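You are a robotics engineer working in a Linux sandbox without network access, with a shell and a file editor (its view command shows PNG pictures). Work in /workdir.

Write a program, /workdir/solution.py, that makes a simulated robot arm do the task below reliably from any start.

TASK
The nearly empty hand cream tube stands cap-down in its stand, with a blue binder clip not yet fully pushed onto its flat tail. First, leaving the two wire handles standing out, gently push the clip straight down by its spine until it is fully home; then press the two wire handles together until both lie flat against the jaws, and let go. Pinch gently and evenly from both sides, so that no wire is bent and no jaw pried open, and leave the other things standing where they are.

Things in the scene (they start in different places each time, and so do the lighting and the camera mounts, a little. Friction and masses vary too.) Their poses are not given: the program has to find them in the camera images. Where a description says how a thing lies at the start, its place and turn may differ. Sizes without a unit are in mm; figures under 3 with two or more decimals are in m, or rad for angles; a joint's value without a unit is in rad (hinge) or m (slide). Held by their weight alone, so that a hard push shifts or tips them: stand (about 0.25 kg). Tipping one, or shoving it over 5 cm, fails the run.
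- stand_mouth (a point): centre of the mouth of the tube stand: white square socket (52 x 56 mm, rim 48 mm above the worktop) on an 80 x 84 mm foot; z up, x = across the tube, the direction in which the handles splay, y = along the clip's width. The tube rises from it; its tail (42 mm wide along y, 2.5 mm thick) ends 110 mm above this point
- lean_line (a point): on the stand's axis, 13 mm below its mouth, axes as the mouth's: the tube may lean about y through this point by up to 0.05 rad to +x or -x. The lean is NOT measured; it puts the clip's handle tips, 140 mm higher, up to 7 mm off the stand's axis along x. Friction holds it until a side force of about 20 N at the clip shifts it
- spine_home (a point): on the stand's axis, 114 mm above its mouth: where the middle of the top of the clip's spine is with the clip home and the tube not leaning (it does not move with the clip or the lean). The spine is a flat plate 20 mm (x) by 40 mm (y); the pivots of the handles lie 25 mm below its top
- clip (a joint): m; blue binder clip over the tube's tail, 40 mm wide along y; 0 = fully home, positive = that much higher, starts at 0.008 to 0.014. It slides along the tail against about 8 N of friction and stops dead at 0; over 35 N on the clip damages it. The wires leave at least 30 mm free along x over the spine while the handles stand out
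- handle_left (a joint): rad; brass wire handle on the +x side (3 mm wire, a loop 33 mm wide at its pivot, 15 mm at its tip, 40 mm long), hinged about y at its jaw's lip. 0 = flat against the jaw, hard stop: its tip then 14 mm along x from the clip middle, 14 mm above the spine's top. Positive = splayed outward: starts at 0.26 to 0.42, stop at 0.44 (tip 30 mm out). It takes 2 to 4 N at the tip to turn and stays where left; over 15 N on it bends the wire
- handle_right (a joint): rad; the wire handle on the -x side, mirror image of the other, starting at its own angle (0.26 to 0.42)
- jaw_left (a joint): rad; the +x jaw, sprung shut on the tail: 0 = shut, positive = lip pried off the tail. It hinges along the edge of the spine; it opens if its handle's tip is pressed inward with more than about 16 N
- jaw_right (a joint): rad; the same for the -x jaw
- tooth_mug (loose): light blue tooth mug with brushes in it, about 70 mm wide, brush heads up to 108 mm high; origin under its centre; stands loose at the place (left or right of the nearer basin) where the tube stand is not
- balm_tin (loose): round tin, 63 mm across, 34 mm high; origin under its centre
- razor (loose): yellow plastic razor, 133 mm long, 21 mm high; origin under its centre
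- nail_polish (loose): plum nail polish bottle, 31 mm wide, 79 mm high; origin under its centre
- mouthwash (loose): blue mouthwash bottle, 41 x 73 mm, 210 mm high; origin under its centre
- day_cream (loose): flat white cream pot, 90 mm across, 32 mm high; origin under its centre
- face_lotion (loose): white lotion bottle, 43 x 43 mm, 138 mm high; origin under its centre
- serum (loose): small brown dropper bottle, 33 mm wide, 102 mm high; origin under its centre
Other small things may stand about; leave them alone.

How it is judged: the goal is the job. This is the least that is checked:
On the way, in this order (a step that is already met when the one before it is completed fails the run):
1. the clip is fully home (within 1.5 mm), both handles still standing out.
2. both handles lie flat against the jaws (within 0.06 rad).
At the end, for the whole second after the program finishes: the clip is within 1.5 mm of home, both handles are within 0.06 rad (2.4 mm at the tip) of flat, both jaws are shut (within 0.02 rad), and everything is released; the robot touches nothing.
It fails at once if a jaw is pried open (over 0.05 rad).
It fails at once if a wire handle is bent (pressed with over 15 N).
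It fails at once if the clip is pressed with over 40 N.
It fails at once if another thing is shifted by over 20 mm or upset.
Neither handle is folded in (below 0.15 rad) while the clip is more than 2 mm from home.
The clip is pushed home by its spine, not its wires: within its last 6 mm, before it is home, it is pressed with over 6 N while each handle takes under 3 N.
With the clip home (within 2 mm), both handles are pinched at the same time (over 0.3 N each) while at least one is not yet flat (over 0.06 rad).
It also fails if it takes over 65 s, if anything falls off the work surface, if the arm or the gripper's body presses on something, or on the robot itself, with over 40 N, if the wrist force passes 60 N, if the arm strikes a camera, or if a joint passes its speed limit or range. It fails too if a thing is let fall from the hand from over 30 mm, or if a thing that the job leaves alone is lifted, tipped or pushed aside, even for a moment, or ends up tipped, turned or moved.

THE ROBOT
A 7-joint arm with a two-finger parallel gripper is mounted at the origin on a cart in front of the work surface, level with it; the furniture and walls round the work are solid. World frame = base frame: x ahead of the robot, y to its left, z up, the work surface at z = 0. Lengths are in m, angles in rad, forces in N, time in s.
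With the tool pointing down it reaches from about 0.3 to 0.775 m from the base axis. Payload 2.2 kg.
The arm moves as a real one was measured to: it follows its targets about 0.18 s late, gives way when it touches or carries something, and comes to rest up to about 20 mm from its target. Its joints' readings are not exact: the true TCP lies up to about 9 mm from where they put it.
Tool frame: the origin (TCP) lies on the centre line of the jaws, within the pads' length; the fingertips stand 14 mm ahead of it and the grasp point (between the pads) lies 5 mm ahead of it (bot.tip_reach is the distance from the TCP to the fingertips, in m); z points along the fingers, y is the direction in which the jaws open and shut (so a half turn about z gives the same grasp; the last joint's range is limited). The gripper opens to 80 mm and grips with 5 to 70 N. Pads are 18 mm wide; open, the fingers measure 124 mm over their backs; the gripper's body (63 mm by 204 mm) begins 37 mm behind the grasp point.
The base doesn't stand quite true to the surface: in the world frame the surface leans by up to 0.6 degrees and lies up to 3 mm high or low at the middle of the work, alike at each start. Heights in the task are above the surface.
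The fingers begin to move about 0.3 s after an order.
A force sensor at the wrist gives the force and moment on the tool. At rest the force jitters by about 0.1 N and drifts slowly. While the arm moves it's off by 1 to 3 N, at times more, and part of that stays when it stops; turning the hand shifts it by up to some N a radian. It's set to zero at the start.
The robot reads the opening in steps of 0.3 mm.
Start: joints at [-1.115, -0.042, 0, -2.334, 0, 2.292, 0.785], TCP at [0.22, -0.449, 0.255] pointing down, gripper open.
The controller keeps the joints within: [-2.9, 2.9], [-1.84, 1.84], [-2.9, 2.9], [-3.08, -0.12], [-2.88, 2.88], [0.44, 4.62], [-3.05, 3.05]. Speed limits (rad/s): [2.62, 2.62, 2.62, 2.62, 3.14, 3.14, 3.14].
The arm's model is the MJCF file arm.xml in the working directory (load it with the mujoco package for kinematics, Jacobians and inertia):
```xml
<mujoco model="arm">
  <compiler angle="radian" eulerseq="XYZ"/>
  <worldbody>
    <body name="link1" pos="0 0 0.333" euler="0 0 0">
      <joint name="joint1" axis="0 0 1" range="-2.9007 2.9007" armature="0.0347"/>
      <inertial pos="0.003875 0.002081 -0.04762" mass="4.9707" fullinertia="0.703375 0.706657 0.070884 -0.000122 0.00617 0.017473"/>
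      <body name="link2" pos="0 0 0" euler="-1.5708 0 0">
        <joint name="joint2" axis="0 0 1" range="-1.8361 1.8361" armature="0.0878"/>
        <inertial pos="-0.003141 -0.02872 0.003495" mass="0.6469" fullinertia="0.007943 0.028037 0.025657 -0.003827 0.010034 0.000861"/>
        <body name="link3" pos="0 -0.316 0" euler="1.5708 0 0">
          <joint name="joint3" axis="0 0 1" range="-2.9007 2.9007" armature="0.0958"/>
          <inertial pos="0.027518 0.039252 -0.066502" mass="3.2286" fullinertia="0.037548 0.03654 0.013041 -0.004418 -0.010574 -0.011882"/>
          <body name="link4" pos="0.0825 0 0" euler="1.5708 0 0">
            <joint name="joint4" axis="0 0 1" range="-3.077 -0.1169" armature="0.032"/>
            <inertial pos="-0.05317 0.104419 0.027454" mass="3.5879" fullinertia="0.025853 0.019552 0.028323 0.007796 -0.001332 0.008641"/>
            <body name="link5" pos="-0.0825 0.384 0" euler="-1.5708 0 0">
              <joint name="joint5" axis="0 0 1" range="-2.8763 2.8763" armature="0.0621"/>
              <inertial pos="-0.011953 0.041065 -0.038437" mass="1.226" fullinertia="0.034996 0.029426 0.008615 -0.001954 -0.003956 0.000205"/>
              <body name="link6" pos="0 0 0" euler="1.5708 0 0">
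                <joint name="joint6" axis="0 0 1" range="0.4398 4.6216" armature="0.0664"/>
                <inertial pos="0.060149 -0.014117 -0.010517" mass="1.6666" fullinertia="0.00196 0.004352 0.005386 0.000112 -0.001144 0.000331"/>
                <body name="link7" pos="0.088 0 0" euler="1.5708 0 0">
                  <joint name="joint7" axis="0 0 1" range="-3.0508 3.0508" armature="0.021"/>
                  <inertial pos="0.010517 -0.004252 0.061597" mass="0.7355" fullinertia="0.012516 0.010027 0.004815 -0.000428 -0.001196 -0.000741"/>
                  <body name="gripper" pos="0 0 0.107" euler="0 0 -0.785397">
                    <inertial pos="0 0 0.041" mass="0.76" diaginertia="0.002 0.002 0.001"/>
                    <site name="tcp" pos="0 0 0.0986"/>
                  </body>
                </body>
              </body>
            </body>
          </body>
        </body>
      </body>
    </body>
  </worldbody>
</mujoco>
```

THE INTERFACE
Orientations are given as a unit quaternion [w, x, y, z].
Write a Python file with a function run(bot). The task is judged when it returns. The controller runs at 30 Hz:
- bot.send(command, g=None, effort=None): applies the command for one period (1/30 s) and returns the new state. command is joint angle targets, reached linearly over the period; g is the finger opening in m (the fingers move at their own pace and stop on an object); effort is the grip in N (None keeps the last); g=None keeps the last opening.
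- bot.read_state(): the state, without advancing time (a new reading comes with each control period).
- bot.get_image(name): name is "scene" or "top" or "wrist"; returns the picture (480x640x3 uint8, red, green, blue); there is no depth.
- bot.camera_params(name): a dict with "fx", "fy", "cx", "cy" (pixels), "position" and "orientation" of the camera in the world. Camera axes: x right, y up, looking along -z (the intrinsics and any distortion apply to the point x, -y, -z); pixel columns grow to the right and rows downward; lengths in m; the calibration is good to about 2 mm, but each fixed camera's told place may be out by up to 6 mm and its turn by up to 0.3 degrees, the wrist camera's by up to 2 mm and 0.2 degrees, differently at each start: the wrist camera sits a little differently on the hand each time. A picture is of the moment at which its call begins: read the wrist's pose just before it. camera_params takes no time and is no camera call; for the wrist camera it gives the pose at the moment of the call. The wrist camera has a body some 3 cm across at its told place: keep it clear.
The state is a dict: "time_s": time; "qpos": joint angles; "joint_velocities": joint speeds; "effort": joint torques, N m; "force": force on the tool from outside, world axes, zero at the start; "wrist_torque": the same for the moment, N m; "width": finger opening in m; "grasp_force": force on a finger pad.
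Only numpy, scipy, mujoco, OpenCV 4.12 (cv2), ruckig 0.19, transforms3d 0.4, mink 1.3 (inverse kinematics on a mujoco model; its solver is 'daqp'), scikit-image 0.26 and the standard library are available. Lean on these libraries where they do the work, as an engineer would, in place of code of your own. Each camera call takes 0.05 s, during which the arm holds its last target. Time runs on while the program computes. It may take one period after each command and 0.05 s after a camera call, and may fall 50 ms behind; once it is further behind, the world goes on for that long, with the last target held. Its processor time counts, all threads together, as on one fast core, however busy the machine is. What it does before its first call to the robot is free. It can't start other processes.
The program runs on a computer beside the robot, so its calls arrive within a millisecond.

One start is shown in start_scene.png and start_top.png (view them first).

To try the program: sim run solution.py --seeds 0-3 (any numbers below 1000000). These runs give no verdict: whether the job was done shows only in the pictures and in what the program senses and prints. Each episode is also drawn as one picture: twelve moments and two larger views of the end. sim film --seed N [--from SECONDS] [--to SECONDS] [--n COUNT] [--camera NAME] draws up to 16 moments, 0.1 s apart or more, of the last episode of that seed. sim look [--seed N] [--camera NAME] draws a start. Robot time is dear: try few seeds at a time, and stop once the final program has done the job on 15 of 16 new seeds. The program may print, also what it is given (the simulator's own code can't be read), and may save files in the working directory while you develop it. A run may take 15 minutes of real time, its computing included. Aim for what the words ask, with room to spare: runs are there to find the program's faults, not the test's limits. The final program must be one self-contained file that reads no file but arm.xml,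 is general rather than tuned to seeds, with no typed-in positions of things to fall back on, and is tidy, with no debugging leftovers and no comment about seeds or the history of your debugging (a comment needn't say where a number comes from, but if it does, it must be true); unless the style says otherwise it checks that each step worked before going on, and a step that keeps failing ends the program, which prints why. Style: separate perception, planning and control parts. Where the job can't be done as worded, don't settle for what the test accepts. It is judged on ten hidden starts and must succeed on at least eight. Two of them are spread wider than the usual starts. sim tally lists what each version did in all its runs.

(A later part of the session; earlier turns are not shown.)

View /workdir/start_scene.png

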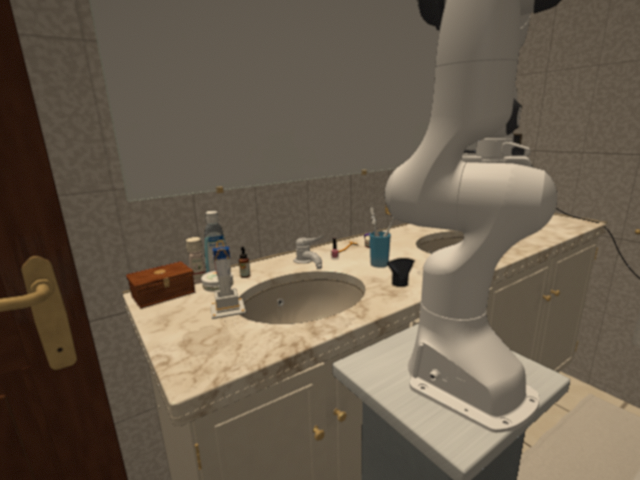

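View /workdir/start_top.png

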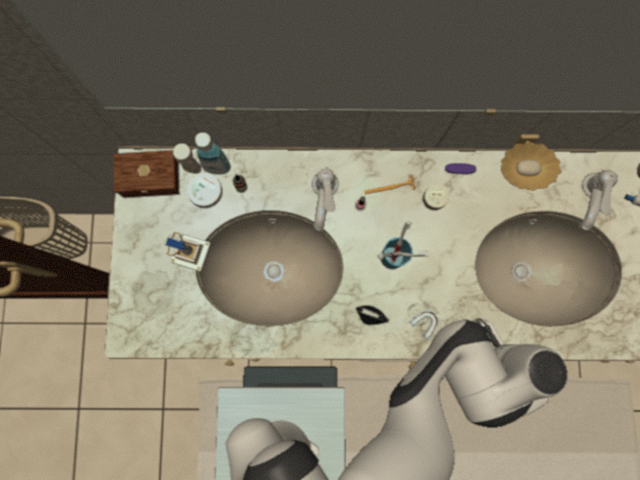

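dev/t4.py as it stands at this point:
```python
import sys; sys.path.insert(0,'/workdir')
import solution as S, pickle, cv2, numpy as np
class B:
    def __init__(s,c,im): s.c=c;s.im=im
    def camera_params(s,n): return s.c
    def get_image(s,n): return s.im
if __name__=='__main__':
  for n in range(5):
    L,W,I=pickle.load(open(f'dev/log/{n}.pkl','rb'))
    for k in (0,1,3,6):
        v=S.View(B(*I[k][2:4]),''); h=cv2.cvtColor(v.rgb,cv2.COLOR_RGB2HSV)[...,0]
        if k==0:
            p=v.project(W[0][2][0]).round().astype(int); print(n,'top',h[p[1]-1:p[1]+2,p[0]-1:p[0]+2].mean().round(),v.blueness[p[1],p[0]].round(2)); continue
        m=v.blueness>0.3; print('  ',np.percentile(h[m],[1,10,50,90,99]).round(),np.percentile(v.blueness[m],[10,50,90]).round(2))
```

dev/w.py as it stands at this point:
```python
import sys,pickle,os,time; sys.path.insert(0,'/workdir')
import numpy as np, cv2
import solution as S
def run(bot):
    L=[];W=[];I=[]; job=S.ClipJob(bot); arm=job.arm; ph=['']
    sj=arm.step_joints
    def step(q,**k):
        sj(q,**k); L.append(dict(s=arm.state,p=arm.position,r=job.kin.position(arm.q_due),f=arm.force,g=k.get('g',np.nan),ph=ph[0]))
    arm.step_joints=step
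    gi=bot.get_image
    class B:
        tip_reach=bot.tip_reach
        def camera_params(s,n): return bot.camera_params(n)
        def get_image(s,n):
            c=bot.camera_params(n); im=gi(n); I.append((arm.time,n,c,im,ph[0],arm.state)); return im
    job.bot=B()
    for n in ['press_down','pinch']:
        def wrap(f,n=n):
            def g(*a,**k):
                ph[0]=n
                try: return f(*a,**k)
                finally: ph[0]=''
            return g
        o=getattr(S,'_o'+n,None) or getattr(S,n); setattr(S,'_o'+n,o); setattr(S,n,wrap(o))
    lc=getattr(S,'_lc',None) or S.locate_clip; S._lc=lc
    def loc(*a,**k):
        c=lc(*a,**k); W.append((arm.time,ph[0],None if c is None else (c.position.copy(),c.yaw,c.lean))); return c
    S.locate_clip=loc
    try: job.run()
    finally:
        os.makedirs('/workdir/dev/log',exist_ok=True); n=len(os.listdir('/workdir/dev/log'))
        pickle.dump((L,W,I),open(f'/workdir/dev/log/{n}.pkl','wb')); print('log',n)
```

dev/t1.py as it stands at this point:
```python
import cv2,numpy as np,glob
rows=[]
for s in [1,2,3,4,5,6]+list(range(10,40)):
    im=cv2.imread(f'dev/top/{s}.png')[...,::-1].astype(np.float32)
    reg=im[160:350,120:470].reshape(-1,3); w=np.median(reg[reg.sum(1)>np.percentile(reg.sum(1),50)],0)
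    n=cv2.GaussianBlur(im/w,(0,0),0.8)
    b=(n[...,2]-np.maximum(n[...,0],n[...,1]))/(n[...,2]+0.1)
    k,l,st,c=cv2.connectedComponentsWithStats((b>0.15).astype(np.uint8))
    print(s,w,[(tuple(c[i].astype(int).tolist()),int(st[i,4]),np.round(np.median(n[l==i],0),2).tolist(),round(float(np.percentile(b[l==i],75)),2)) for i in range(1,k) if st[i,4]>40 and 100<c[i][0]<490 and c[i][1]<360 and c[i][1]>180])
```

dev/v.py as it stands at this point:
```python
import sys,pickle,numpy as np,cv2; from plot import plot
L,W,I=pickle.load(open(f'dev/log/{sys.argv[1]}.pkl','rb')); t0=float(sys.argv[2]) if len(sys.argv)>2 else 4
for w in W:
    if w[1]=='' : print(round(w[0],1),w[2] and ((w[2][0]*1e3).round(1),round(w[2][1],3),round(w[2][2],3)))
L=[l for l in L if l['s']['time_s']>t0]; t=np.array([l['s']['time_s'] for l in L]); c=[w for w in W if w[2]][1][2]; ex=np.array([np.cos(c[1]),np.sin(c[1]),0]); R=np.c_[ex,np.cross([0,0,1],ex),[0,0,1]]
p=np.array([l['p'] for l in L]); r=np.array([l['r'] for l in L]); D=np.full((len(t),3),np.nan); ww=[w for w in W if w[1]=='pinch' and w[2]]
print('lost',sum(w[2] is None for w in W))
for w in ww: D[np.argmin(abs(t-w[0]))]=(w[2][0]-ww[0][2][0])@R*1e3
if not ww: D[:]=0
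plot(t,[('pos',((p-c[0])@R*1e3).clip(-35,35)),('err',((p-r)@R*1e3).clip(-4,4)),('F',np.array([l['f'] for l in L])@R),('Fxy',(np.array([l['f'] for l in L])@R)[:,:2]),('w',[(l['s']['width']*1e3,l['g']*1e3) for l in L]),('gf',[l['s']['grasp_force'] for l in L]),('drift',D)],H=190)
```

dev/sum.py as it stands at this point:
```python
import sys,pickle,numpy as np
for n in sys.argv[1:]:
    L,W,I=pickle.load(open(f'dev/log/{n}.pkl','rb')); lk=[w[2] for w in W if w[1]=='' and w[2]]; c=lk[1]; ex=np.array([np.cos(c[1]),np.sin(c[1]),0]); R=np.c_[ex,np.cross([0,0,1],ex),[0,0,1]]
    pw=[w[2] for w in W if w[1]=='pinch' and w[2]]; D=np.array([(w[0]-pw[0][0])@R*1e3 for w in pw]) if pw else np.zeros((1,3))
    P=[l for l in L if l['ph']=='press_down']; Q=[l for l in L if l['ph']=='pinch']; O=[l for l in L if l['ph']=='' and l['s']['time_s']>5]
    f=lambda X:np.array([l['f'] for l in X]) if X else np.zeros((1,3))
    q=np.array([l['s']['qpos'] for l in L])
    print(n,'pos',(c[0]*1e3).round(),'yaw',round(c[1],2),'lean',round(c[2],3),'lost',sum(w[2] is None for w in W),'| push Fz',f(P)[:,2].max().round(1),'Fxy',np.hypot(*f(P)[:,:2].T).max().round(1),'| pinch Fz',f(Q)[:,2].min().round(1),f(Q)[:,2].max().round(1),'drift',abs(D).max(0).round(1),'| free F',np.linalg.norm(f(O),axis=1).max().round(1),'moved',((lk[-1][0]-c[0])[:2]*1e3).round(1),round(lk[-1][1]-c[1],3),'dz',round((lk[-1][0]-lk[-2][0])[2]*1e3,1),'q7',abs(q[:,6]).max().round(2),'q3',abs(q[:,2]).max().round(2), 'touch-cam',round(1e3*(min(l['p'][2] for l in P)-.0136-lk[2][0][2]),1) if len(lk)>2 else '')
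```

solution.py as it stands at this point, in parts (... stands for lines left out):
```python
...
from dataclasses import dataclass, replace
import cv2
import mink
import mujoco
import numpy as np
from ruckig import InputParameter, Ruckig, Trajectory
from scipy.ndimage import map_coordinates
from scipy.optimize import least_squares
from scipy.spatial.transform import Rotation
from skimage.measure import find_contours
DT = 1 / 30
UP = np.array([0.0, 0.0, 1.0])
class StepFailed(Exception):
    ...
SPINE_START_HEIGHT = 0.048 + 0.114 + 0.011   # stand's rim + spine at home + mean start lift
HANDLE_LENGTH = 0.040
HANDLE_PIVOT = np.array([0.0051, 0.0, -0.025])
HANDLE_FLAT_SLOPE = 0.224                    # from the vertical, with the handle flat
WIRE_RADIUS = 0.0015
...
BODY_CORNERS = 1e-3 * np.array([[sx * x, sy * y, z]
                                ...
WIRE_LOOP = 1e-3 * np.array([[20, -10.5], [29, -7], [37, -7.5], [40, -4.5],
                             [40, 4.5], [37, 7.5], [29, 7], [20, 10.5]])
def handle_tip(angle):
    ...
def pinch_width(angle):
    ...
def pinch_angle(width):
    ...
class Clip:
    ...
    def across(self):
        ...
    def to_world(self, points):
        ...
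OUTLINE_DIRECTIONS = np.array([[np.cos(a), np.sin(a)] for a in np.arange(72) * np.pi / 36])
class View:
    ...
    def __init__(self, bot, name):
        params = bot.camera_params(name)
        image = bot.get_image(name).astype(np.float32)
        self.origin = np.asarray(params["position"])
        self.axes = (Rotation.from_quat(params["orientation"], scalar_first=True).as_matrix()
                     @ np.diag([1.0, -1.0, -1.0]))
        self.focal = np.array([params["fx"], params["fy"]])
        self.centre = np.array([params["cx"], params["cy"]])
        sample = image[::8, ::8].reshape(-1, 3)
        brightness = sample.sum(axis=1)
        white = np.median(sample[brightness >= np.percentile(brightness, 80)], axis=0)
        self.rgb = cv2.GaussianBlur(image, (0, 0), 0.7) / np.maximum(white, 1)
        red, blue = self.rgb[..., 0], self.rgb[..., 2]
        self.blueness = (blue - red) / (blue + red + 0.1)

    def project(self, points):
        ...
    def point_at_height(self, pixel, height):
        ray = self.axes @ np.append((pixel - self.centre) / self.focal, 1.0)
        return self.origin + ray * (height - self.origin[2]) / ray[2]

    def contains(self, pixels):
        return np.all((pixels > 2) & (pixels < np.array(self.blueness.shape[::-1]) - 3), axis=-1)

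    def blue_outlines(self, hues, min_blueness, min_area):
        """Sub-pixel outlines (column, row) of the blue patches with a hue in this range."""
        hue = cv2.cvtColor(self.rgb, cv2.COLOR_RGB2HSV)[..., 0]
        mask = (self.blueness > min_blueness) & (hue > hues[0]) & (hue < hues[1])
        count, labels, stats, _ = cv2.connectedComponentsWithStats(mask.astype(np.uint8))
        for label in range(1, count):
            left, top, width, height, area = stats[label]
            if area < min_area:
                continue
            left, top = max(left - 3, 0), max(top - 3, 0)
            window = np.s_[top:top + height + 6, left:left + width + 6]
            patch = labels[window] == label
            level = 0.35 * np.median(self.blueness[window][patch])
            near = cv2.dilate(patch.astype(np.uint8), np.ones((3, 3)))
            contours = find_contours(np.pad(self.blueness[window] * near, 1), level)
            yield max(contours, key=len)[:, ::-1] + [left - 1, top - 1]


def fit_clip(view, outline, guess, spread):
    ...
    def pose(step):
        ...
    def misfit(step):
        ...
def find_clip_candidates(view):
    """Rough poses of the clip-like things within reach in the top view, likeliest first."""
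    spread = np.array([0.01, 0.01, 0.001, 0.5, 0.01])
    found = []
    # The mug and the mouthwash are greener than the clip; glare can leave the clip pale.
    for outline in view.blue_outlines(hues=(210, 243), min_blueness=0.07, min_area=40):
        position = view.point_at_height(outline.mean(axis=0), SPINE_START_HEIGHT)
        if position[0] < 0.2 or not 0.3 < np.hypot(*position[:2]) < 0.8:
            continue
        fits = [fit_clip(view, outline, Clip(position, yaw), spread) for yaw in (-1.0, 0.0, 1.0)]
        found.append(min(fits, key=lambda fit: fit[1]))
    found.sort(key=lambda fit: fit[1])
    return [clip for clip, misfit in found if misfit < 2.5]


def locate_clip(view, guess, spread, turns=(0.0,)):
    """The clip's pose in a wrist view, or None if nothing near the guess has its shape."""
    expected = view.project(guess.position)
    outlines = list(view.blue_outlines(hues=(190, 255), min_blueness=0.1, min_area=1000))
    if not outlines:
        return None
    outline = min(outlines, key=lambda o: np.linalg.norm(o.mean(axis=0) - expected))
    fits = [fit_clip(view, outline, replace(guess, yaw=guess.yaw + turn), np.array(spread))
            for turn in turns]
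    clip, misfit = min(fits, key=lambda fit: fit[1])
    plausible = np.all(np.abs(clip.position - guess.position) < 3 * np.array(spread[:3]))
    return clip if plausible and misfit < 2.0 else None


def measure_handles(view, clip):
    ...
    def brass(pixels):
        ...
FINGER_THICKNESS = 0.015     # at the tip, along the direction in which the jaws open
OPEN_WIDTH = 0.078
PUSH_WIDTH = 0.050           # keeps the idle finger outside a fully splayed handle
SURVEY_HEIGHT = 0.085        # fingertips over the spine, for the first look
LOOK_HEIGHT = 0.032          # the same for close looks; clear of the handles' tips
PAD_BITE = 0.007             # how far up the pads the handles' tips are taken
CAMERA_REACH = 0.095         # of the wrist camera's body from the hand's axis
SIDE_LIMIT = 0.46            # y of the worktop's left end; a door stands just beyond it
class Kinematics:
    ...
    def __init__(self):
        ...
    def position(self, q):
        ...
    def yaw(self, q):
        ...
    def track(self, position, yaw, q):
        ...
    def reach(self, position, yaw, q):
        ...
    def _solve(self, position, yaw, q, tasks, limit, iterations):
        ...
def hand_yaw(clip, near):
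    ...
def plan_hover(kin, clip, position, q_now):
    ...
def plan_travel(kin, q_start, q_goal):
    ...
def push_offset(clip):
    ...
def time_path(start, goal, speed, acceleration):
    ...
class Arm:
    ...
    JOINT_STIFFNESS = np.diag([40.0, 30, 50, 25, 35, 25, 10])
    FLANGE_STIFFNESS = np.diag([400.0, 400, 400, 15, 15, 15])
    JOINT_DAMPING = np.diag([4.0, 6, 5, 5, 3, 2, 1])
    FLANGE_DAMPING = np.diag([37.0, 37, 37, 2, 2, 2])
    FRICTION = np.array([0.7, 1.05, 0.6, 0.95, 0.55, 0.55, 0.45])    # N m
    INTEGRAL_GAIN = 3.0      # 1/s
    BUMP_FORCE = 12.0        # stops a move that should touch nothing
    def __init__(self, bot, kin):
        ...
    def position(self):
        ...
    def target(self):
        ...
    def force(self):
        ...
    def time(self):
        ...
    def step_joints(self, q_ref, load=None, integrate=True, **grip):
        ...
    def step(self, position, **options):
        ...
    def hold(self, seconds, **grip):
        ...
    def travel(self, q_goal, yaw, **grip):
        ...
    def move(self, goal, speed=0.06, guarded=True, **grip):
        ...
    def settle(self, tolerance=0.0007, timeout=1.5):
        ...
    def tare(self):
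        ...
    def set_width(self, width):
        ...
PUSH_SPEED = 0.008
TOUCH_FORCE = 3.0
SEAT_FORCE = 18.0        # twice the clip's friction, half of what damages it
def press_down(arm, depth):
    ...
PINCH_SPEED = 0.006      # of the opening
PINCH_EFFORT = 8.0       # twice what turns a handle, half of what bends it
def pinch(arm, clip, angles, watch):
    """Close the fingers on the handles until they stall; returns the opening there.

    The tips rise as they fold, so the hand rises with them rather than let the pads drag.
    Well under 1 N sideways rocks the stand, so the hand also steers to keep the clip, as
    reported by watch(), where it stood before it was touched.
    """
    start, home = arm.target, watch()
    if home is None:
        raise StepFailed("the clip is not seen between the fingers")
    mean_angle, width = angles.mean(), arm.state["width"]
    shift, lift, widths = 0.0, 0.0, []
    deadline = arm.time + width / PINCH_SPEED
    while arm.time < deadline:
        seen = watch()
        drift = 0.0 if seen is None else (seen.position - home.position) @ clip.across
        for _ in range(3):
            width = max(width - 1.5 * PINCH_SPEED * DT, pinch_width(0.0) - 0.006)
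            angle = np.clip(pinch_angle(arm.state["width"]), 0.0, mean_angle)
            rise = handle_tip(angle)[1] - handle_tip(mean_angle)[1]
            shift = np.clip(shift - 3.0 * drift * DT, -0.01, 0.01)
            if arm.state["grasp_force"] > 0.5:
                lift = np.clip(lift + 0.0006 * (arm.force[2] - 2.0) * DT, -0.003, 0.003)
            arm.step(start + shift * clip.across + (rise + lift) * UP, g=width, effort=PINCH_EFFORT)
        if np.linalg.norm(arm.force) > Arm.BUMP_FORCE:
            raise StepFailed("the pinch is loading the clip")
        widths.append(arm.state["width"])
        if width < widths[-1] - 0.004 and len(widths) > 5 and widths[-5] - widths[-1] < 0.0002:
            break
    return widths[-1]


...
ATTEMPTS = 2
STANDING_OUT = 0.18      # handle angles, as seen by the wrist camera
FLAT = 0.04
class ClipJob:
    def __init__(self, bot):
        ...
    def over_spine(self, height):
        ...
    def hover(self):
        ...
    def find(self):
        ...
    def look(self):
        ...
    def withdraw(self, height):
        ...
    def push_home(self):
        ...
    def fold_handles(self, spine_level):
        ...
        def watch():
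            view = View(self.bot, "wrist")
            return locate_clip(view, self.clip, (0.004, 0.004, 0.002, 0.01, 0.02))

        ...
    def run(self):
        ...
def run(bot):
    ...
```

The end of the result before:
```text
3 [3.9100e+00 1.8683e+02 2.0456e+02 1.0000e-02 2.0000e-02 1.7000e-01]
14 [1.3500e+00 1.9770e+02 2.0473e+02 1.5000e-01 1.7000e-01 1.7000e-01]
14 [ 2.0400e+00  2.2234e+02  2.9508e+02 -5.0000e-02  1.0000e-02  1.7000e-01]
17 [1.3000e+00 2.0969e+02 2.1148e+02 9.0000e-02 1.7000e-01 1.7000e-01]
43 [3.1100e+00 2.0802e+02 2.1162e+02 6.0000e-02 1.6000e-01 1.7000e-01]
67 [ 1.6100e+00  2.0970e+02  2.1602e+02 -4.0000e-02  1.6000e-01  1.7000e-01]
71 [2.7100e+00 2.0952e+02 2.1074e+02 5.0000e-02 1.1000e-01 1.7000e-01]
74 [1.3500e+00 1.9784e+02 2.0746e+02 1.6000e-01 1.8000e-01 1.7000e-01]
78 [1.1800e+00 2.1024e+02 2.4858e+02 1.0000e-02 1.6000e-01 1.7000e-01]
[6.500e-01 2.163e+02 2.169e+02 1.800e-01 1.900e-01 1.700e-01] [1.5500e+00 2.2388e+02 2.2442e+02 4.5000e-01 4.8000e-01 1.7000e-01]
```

```bash
cd /workdir; python - <<'E'
s=open('solution.py').read()
def rep(a,b):
    global s
    assert s.count(a)==1,(a,s.count(a)); s=s.replace(a,b)
rep('''        self.rgb = cv2.GaussianBlur(image, (0, 0), 0.7) / np.maximum(white, 1)
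        red, blue = self.rgb[..., 0], self.rgb[..., 2]
''','''        rgb = cv2.GaussianBlur(image, (0, 0), 0.7) / np.maximum(white, 1)
        red, blue = rgb[..., 0], rgb[..., 2]
        self.hue = cv2.cvtColor(rgb, cv2.COLOR_RGB2HSV)[..., 0]
''')
rep('''    def blue_outlines(self, hues, min_blueness, min_area):
        """Sub-pixel outlines (column, row) of the blue patches with a hue in this range."""
        hue = cv2.cvtColor(self.rgb, cv2.COLOR_RGB2HSV)[..., 0]
        mask = (self.blueness > min_blueness) & (hue > hues[0]) & (hue < hues[1])
        count, labels, stats, _ = cv2.connectedComponentsWithStats(mask.astype(np.uint8))
''','''    def blue_mask(self, hues, min_blueness):
        mask = (self.blueness > min_blueness) & (self.hue > hues[0]) & (self.hue < hues[1])
        return mask.astype(np.uint8)

    def outlines(self, mask, min_area):
        """Sub-pixel outlines (column, row) of the blue patches in a mask."""
        count, labels, stats, _ = cv2.connectedComponentsWithStats(mask)
''')
a=s.index("    found = []\n"); b=s.index("def locate_clip")
s=s[:a]+'''    spine = np.array([[x, y, 0] for x in (-0.005, 0, 0.005) for y in np.linspace(-0.015, 0.015, 7)])
    # The mug and the mouthwash are greener than the clip; glare can leave the clip pale.
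    mask = view.blue_mask(hues=(211, 243), min_blueness=0.07)
    found = []
    for outline in view.outlines(mask, min_area=40):
        position = view.point_at_height(outline.mean(axis=0), SPINE_START_HEIGHT)
        if position[0] < 0.2 or not 0.3 < np.hypot(*position[:2]) < 0.8:
            continue
        fits = [fit_clip(view, outline, Clip(position, yaw), spread) for yaw in (-1.0, 0.0, 1.0)]
        clip, misfit = min(fits, key=lambda fit: fit[1])
        filled = map_coordinates(mask, view.project(clip.to_world(spine)).T[::-1], order=0).mean()
        if misfit < 2.5 and filled > 0.6:
            found.append((misfit + 5 * (1 - filled), clip))
    return [clip for _, clip in sorted(found, key=lambda scored: scored[0])]


'''+s[b:]
rep("    outlines = list(view.blue_outlines(hues=(190, 255), min_blueness=0.1, min_area=1000))","    outlines = list(view.outlines(view.blue_mask((190, 255), 0.1), min_area=1000))")
rep("DT, -0.01, 0.01)","DT, -0.008, 0.008)")
open('solution.py','w').write(s)
E
cat > dev/t7.py <<'E'
from t4 import *
tp={'fx': 552.6363829916011, 'fy': 552.6363829916011, 'cx': 312.2057435111999, 'cy': 244.4904235426196, 'position': [ 0.27935865, -0.05429827,  1.41332825], 'orientation': [ 0.70496215,  0.06572287, -0.06456179, -0.70323584]}
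for s in [1,2,3,4,5,6]+list(range(10,100)):
    c=S.find_clip_candidates(S.View(B(tp,cv2.imread(f'dev/top/{s}.png')[...,::-1]),''))
    if len(c)!=1: print(s,[x.position.round(2) for x in c])
E
python dev/t7.py; for s in 21 90 41 61; do sim run dev/w.py --seeds $s; done; python dev/sum.py 5 6 7 8
```

```text
seed 21: ran (32.06 s, 0.06 s of it while the program computed)
  peaks (forces smoothed over 0.04 s; joint_speed as a share of its limit): {'wrist_N': 18.99, 'joint_speed': 0.5}
  printed:
    push: fingertip travel 9.9 mm, clip seen 9.3 mm lower, handles at [0.37 0.43] rad
    pinch: stalled at 30.0 mm, handles at [-0.    0.01] rad
    done: the clip is home and both handles are flat
    log 5
seed 21 drawn, picture: /workdir/pics/film_8_21.png
1 run
seed 90: ran (31.1 s)
  peaks (forces smoothed over 0.04 s; joint_speed as a share of its limit): {'wrist_N': 18.84, 'joint_speed': 0.5}
  printed:
    push: fingertip travel 9.7 mm, clip seen 8.8 mm lower, handles at [0.39 0.35] rad
    pinch: stalled at 30.0 mm, handles at [-0.    0.02] rad
    done: the clip is home and both handles are flat
    log 6
seed 90 drawn, picture: /workdir/pics/film_9_90.png
1 run
seed 41: ran (33.94 s, 0.07 s of it while the program computed)
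  peaks (forces smoothed over 0.04 s; joint_speed as a share of its limit): {'wrist_N': 19.67, 'joint_speed': 0.43}
  printed:
    push: fingertip travel 13.1 mm, clip seen 12.3 mm lower, handles at [0.42 0.32] rad
    pinch: stalled at 30.0 mm, handles at [0.02 0.  ] rad
    done: the clip is home and both handles are flat
    log 7
seed 41 drawn, picture: /workdir/pics/film_10_41.png
1 run
seed 61: ran (30.95 s, 0.08 s of it while the program computed)
  peaks (forces smoothed over 0.04 s; joint_speed as a share of its limit): {'wrist_N': 19.23, 'joint_speed': 0.37}
  printed:
    push: fingertip travel 12.7 mm, clip seen 12.0 mm lower, handles at [0.38 0.36] rad
    pinch: stalled at 30.0 mm, handles at [0.01 0.  ] rad
    done: the clip is home and both handles are flat
    log 8
seed 61 drawn, picture: /workdir/pics/film_11_61.png
1 run
5 pos [559. 278. 172.] yaw -0.97 lean 0.028 lost 0 | push Fz 18.9 Fxy 3.7 | pinch Fz -0.9 3.7 drift [1.1 0.8 2. ] | free F 4.0 moved [-0.   0.5] 0.001 dz 0.1 q7 0.79 q3 0.01 touch-cam 0.8
6 pos [460. 392. 172.] yaw -0.06 lean -0.044 lost 0 | push Fz 18.7 Fxy 1.8 | pinch Fz -0.8 4.4 drift [0.6 0.8 1.8] | free F 3.0 moved [0.9 0.1] -0.0 dz -0.1 q7 0.79 q3 0.01 touch-cam 2.0
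7 pos [555. 377. 177.] yaw 0.17 lean -0.009 lost 0 | push Fz 19.0 Fxy 4.6 | pinch Fz -1.8 5.1 drift [1.1 0.4 0.7] | free F 4.1 moved [-0.5 -0.1] 0.0 dz -0.0 q7 2.8 q3 0.0 touch-cam -0.0
8 pos [ 585. -195.  172.] yaw 0.59 lean 0.005 lost 2 | push Fz 18.8 Fxy 4.4 | pinch Fz -0.2 3.8 drift [2.7 2.5 4. ] | free F 4.4 moved [0.2 0.6] -0.007 dz 0.1 q7 1.45 q3 0.02 touch-cam 2.3
```

```bash
cd /workdir; python dev/v.py 8 17; cp m.png m2.png; cat > dev/t8.py <<'E'
from t4 import *
L,W,I=pickle.load(open(f'dev/log/{sys.argv[1]}.pkl','rb')); g=S.Clip(*[w for w in W if w[1]==''][2][2]); P=[i for i in I if i[4]=='pinch']; out=[]
for t,nm,c,im,ph,st in P[-32::2]:
    v=S.View(B(c,im),''); k=S.locate_clip(v,g,(.004,.004,.002,.01,.02)); o=im[...,::-1].copy()
    for ol in v.outlines(v.blue_mask((190,255),.1),1000): cv2.polylines(o,[ol.round().astype(np.int32)],True,(0,0,255))
    if k:
        for p in v.project(k.to_world(S.BODY_CORNERS)): cv2.circle(o,tuple(p.round().astype(int).tolist()),2,(0,255,0))
    o=o[260:,100:320].copy(); cv2.putText(o,'%.1f'%t,(0,14),0,.5,(0,0,0)); out.append(o)
cv2.imwrite('m.png',cv2.resize(np.vstack([np.hstack(out[i:i+4]) for i in range(0,16,4)]),None,fx=1.6,fy=1.6))
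E
python dev/t8.py 8
```

View /workdir/m.png

View /workdir/m2.png

View /workdir/pics/film_9_90.png

```text
2.7 (array([ 586.1, -196.2,  171. ]), np.float64(0.588), np.float64(0.002))
5.2 (array([ 585.2, -195.4,  171.6]), np.float64(0.589), np.float64(0.005))
15.6 (array([ 585. , -195.6,  159.6]), np.float64(0.591), np.float64(0.006))
27.6 (array([ 585.4, -194.9,  159.7]), np.float64(0.581), np.float64(0.009))
lost 2
```

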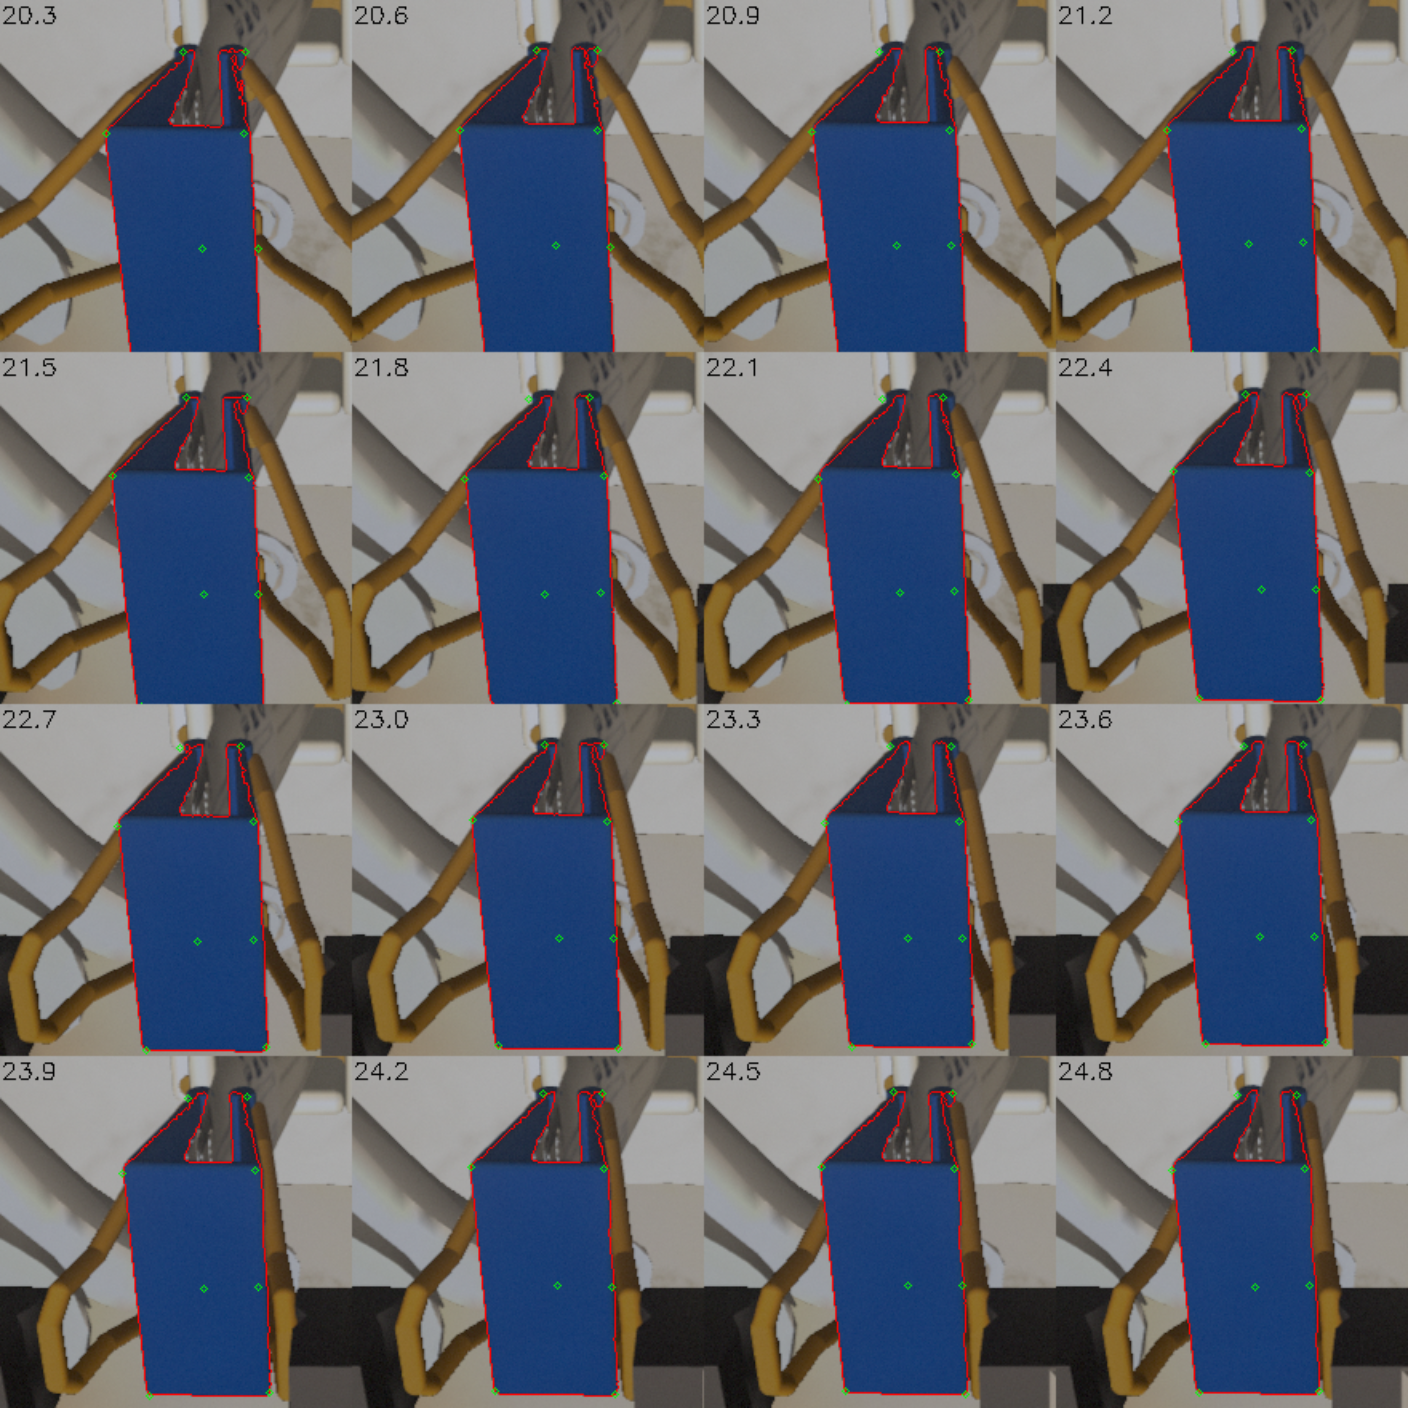

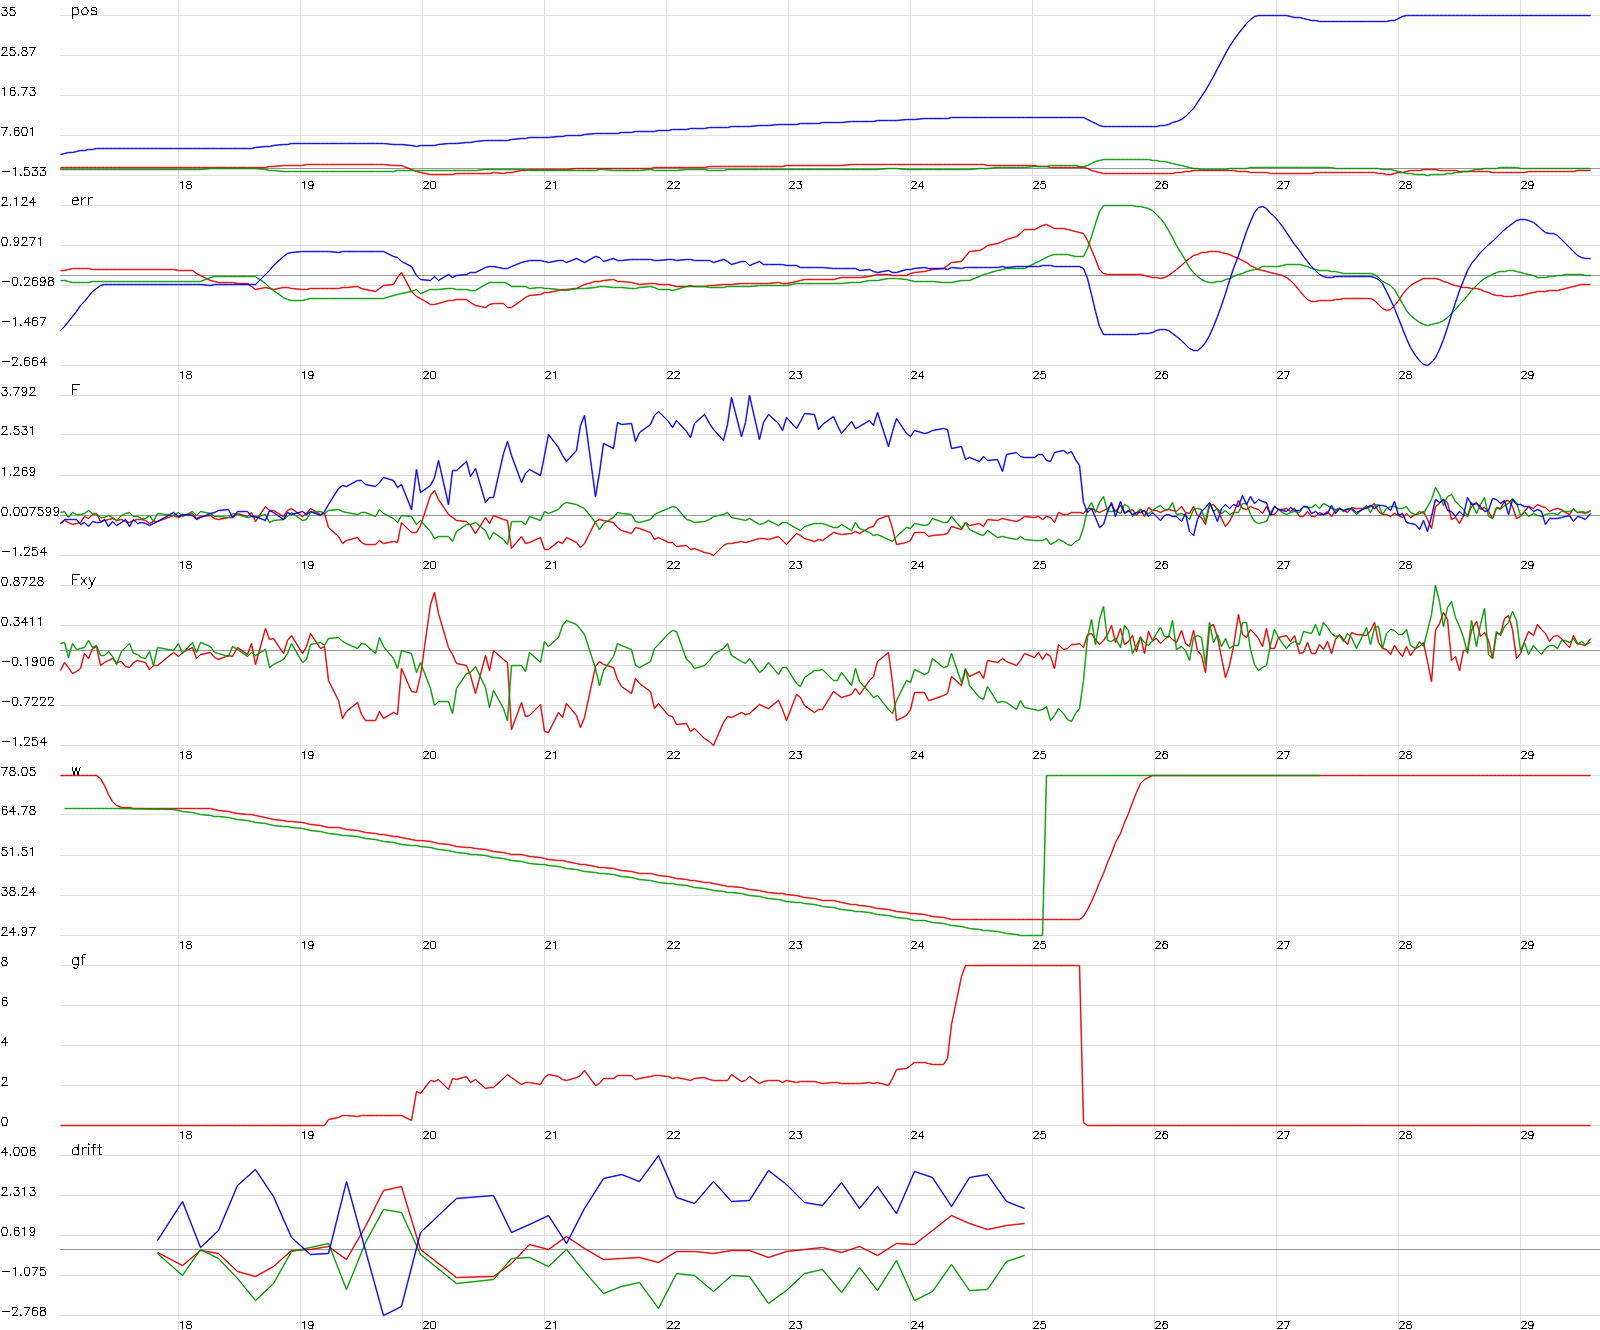

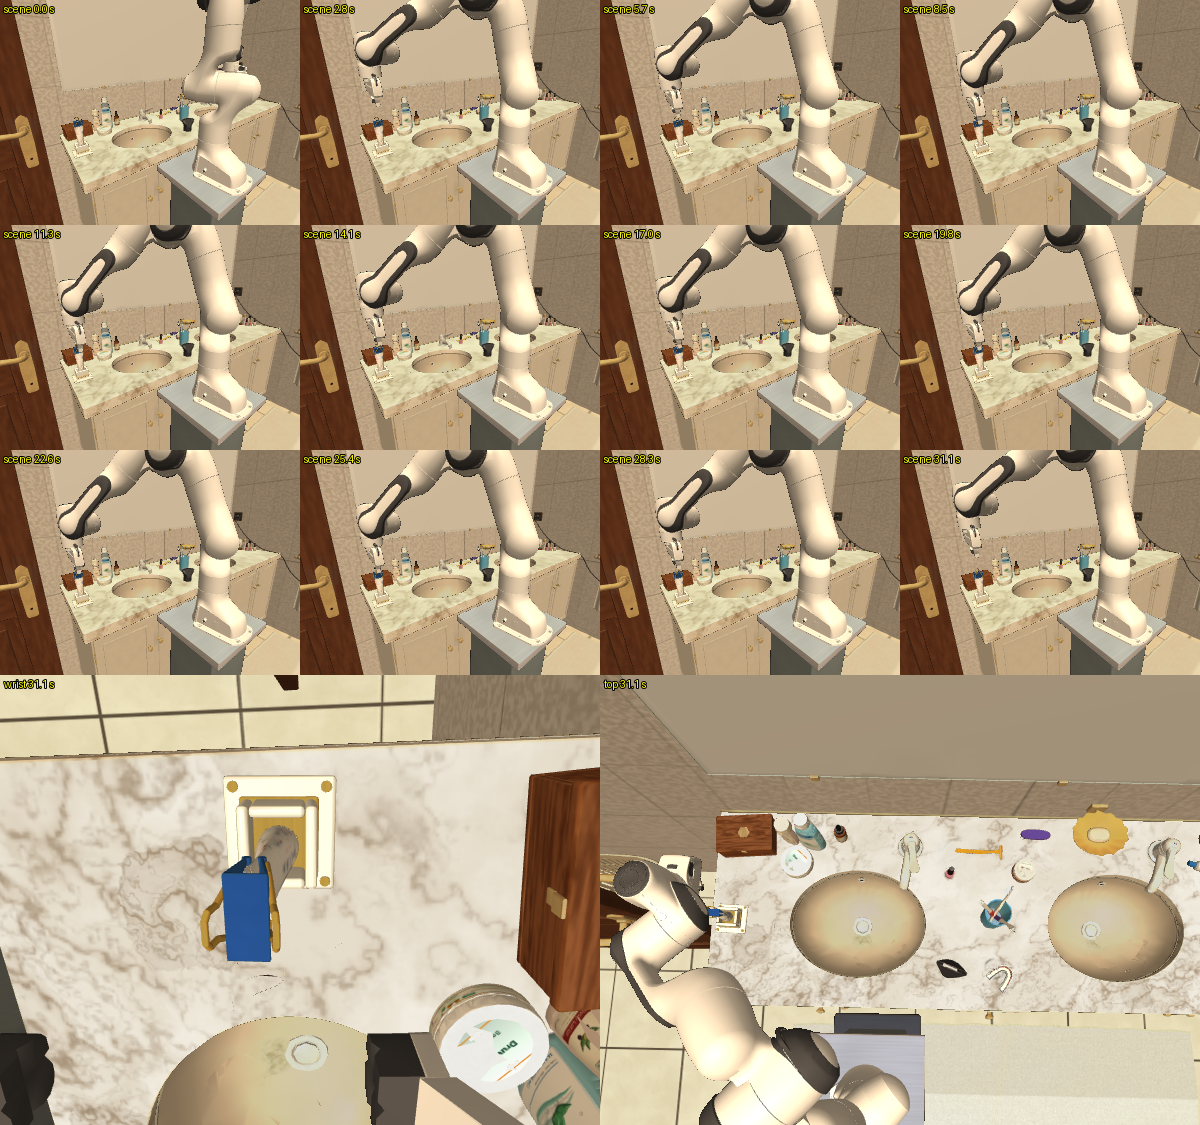

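```bash
cd /workdir; python - <<'E'
s=open('solution.py').read()
def rep(a,b):
    global s
    assert s.count(a)==1,(a,s.count(a)); s=s.replace(a,b)
rep("(blue + red + 0.1)","(blue + red + 0.05)")
rep("level = 0.35 *","level = 0.25 *")
rep("(0.004, 0.004, 0.002, 0.01, 0.02)","(0.004, 0.004, 0.0001, 0.001, 0.001)")
open('solution.py','w').write(s)
E
cat > dev/t9.py <<'E'
from t4 import *
import os
fc=S.fit_clip; M=[]
def f(*a): r=fc(*a); M.append(r[1]); return r
S.fit_clip=f
for n in sys.argv[1:]:
    L,W,I=pickle.load(open(f'dev/log/{n}.pkl','rb')); g=S.Clip(*W[0][2]); D=[]; M.clear(); o=[]
    for t,nm,c,im,ph,st in I[1:]:
        v=S.View(B(c,im),'')
        if ph=='': g=S.locate_clip(v,g,(.01,.01,.01,.1,.05)); o.append((round(g.position[2]*1e3,1),round(g.lean,3),S.measure_handles(v,g).round(3).tolist()))
        else: k=S.locate_clip(v,g,(.004,.004,.0001,.001,.001)); D.append(np.nan if k is None else (k.position-g.position)@g.across*1e3)
    print(n,str(o).replace('np.float64','')); print('   ',np.round(D,1)[::2].tolist(),np.isnan(D).sum(),'misfit',np.round(max(M),2))
E
python dev/t7.py; python dev/t9.py 0 1 2 3 4 5 6 7 8
```

```text
0 [((177.1), (0.042), [0.26, 0.396]), ((177.4), (0.051), [0.252, 0.396]), ((164.4), (0.053), [0.252, 0.396]), ((164.5), (0.049), [-0.004, 0.004])]
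    [-0.3, -0.3, -0.3, -0.3, -0.3, -0.3, 0.3, 0.6, 0.4, 0.4, 0.4, 0.4, 0.0, -0.9, -0.9, -0.9, -0.9, -0.9, -1.0, -1.4, -1.6, -1.0, -0.9] 0 misfit 0.48
1 [((175.7), (0.037), [0.312, 0.356]), ((176.2), (0.047), [0.308, 0.356]), ((163.2), (0.049), [0.308, 0.356]), ((163.3), (0.046), [-0.004, 0.008])]
    [-0.4, -0.4, -0.4, -0.4, -0.4, -0.4, -0.4, -0.5, -0.8, -0.7, -0.6, -0.6, -0.6, -0.5, -0.5, -0.5, -0.5, -0.5, -0.5, -0.5, -0.4, 0.1, 0.1] 0 misfit 0.48
2 [((174.5), (-0.029), [0.308, 0.3]), ((174.4), (-0.026), [0.312, 0.304]), ((162.6), (-0.028), [0.308, 0.3]), ((162.7), (-0.021), [0.008, -0.004])]
    [-0.3, -0.3, -0.3, -0.3, -0.3, -0.3, -0.3, -0.3, -0.6, -0.5, -0.4, -0.3, -0.3, -0.2, -0.1, -0.1, -0.1, -0.1, -0.0, -0.1, -0.4, -0.4] 0 misfit 0.44
3 [((173.8), (-0.051), [0.356, 0.316]), ((174.1), (-0.054), [0.356, 0.312]), ((161.6), (-0.054), [0.352, 0.312]), ((161.7), (-0.054), [0.008, -0.004])]
    [0.0, 0.0, 0.0, 0.0, 0.0, 0.0, 0.0, 0.9, 0.8, 0.9, 0.9, 0.9, 0.7, 0.1, -0.2, -0.2, -0.3, -0.3, -0.3, -0.3, -0.3, -0.7, -0.7] 0 misfit 0.42
4 [((171.8), (0.02), [0.372, 0.424]), ((172.7), (0.029), [0.364, 0.424]), ((163.6), (0.03), [0.364, 0.424]), ((163.6), (0.03), [0.364, 0.424]), ((163.6), (0.031), [-0.008, 0.012])]
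    [-0.3, -0.3, -0.3, -0.6, -7.6, -7.4, -7.5, -5.5, -1.0, -7.3, -8.3, -8.9, -9.1, -9.5, -9.5, -9.5, -9.6, -9.8, -9.7, -9.7, -9.7, -9.7, -10.4, -11.3, -11.8, -11.8] 0 misfit 0.7
5 [((171.8), (0.02), [0.372, 0.424]), ((172.7), (0.029), [0.364, 0.424]), ((163.4), (0.03), [0.364, 0.424]), ((163.5), (0.027), [-0.004, 0.008])]
    [-0.3, -0.3, -0.3, -0.3, -0.3, -0.3, -0.3, 0.1, 0.1, 0.1, 0.2, 0.2, 0.2, 0.1, 0.1, 0.0, -0.4, -0.5, -0.5, -0.5, -0.4, -0.4, -0.7, -0.7, -0.6, -0.5] 0 misfit 0.51
6 [((172.0), (-0.041), [0.384, 0.352]), ((172.2), (-0.042), [0.384, 0.352]), ((163.4), (-0.04), [0.384, 0.348]), ((163.3), (-0.048), [-0.008, 0.012])]
    [-0.5, -0.5, -0.5, -0.5, -0.5, -0.5, -0.5, -0.0, -0.1, -0.1, -0.0, 0.0, -0.1, -0.3, -0.2, -0.1, -0.2, -0.2, -0.1, -0.1, -0.1, -0.1, -0.1, -0.1, -0.1] 0 misfit 0.49
7 [((177.1), (-0.003), [0.408, 0.328]), ((177.6), (-0.009), [0.412, 0.324]), ((165.3), (-0.008), [0.412, 0.324]), ((165.2), (-0.001), [0.012, 0.004])]
    [-0.4, -0.4, -0.4, -0.4, -0.4, -0.4, -0.4, -0.3, -0.3, -0.3, -0.2, -0.2, -0.3, -0.4, -0.4, -0.4, -0.5, -0.9, -0.8, -1.0, -1.1, -0.7, 0.4, -0.8, -1.0] 0 misfit 0.63
8 [((172.0), (-0.0), [0.372, 0.352]), ((172.3), (0.002), [0.368, 0.356]), ((160.3), (-0.001), [0.368, 0.352]), ((160.4), (0.006), [0.012, -0.004])]
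    [-0.1, -0.1, -0.1, -0.1, -0.1, -0.0, 0.8, 1.4, -0.4, -0.4, -0.2, 0.4, 0.5, 0.6, 0.6, 0.6, 0.7, 0.6, 0.6, 0.6, 0.6, 1.1, 1.9, 1.6, 1.6] 0 misfit 0.52
```

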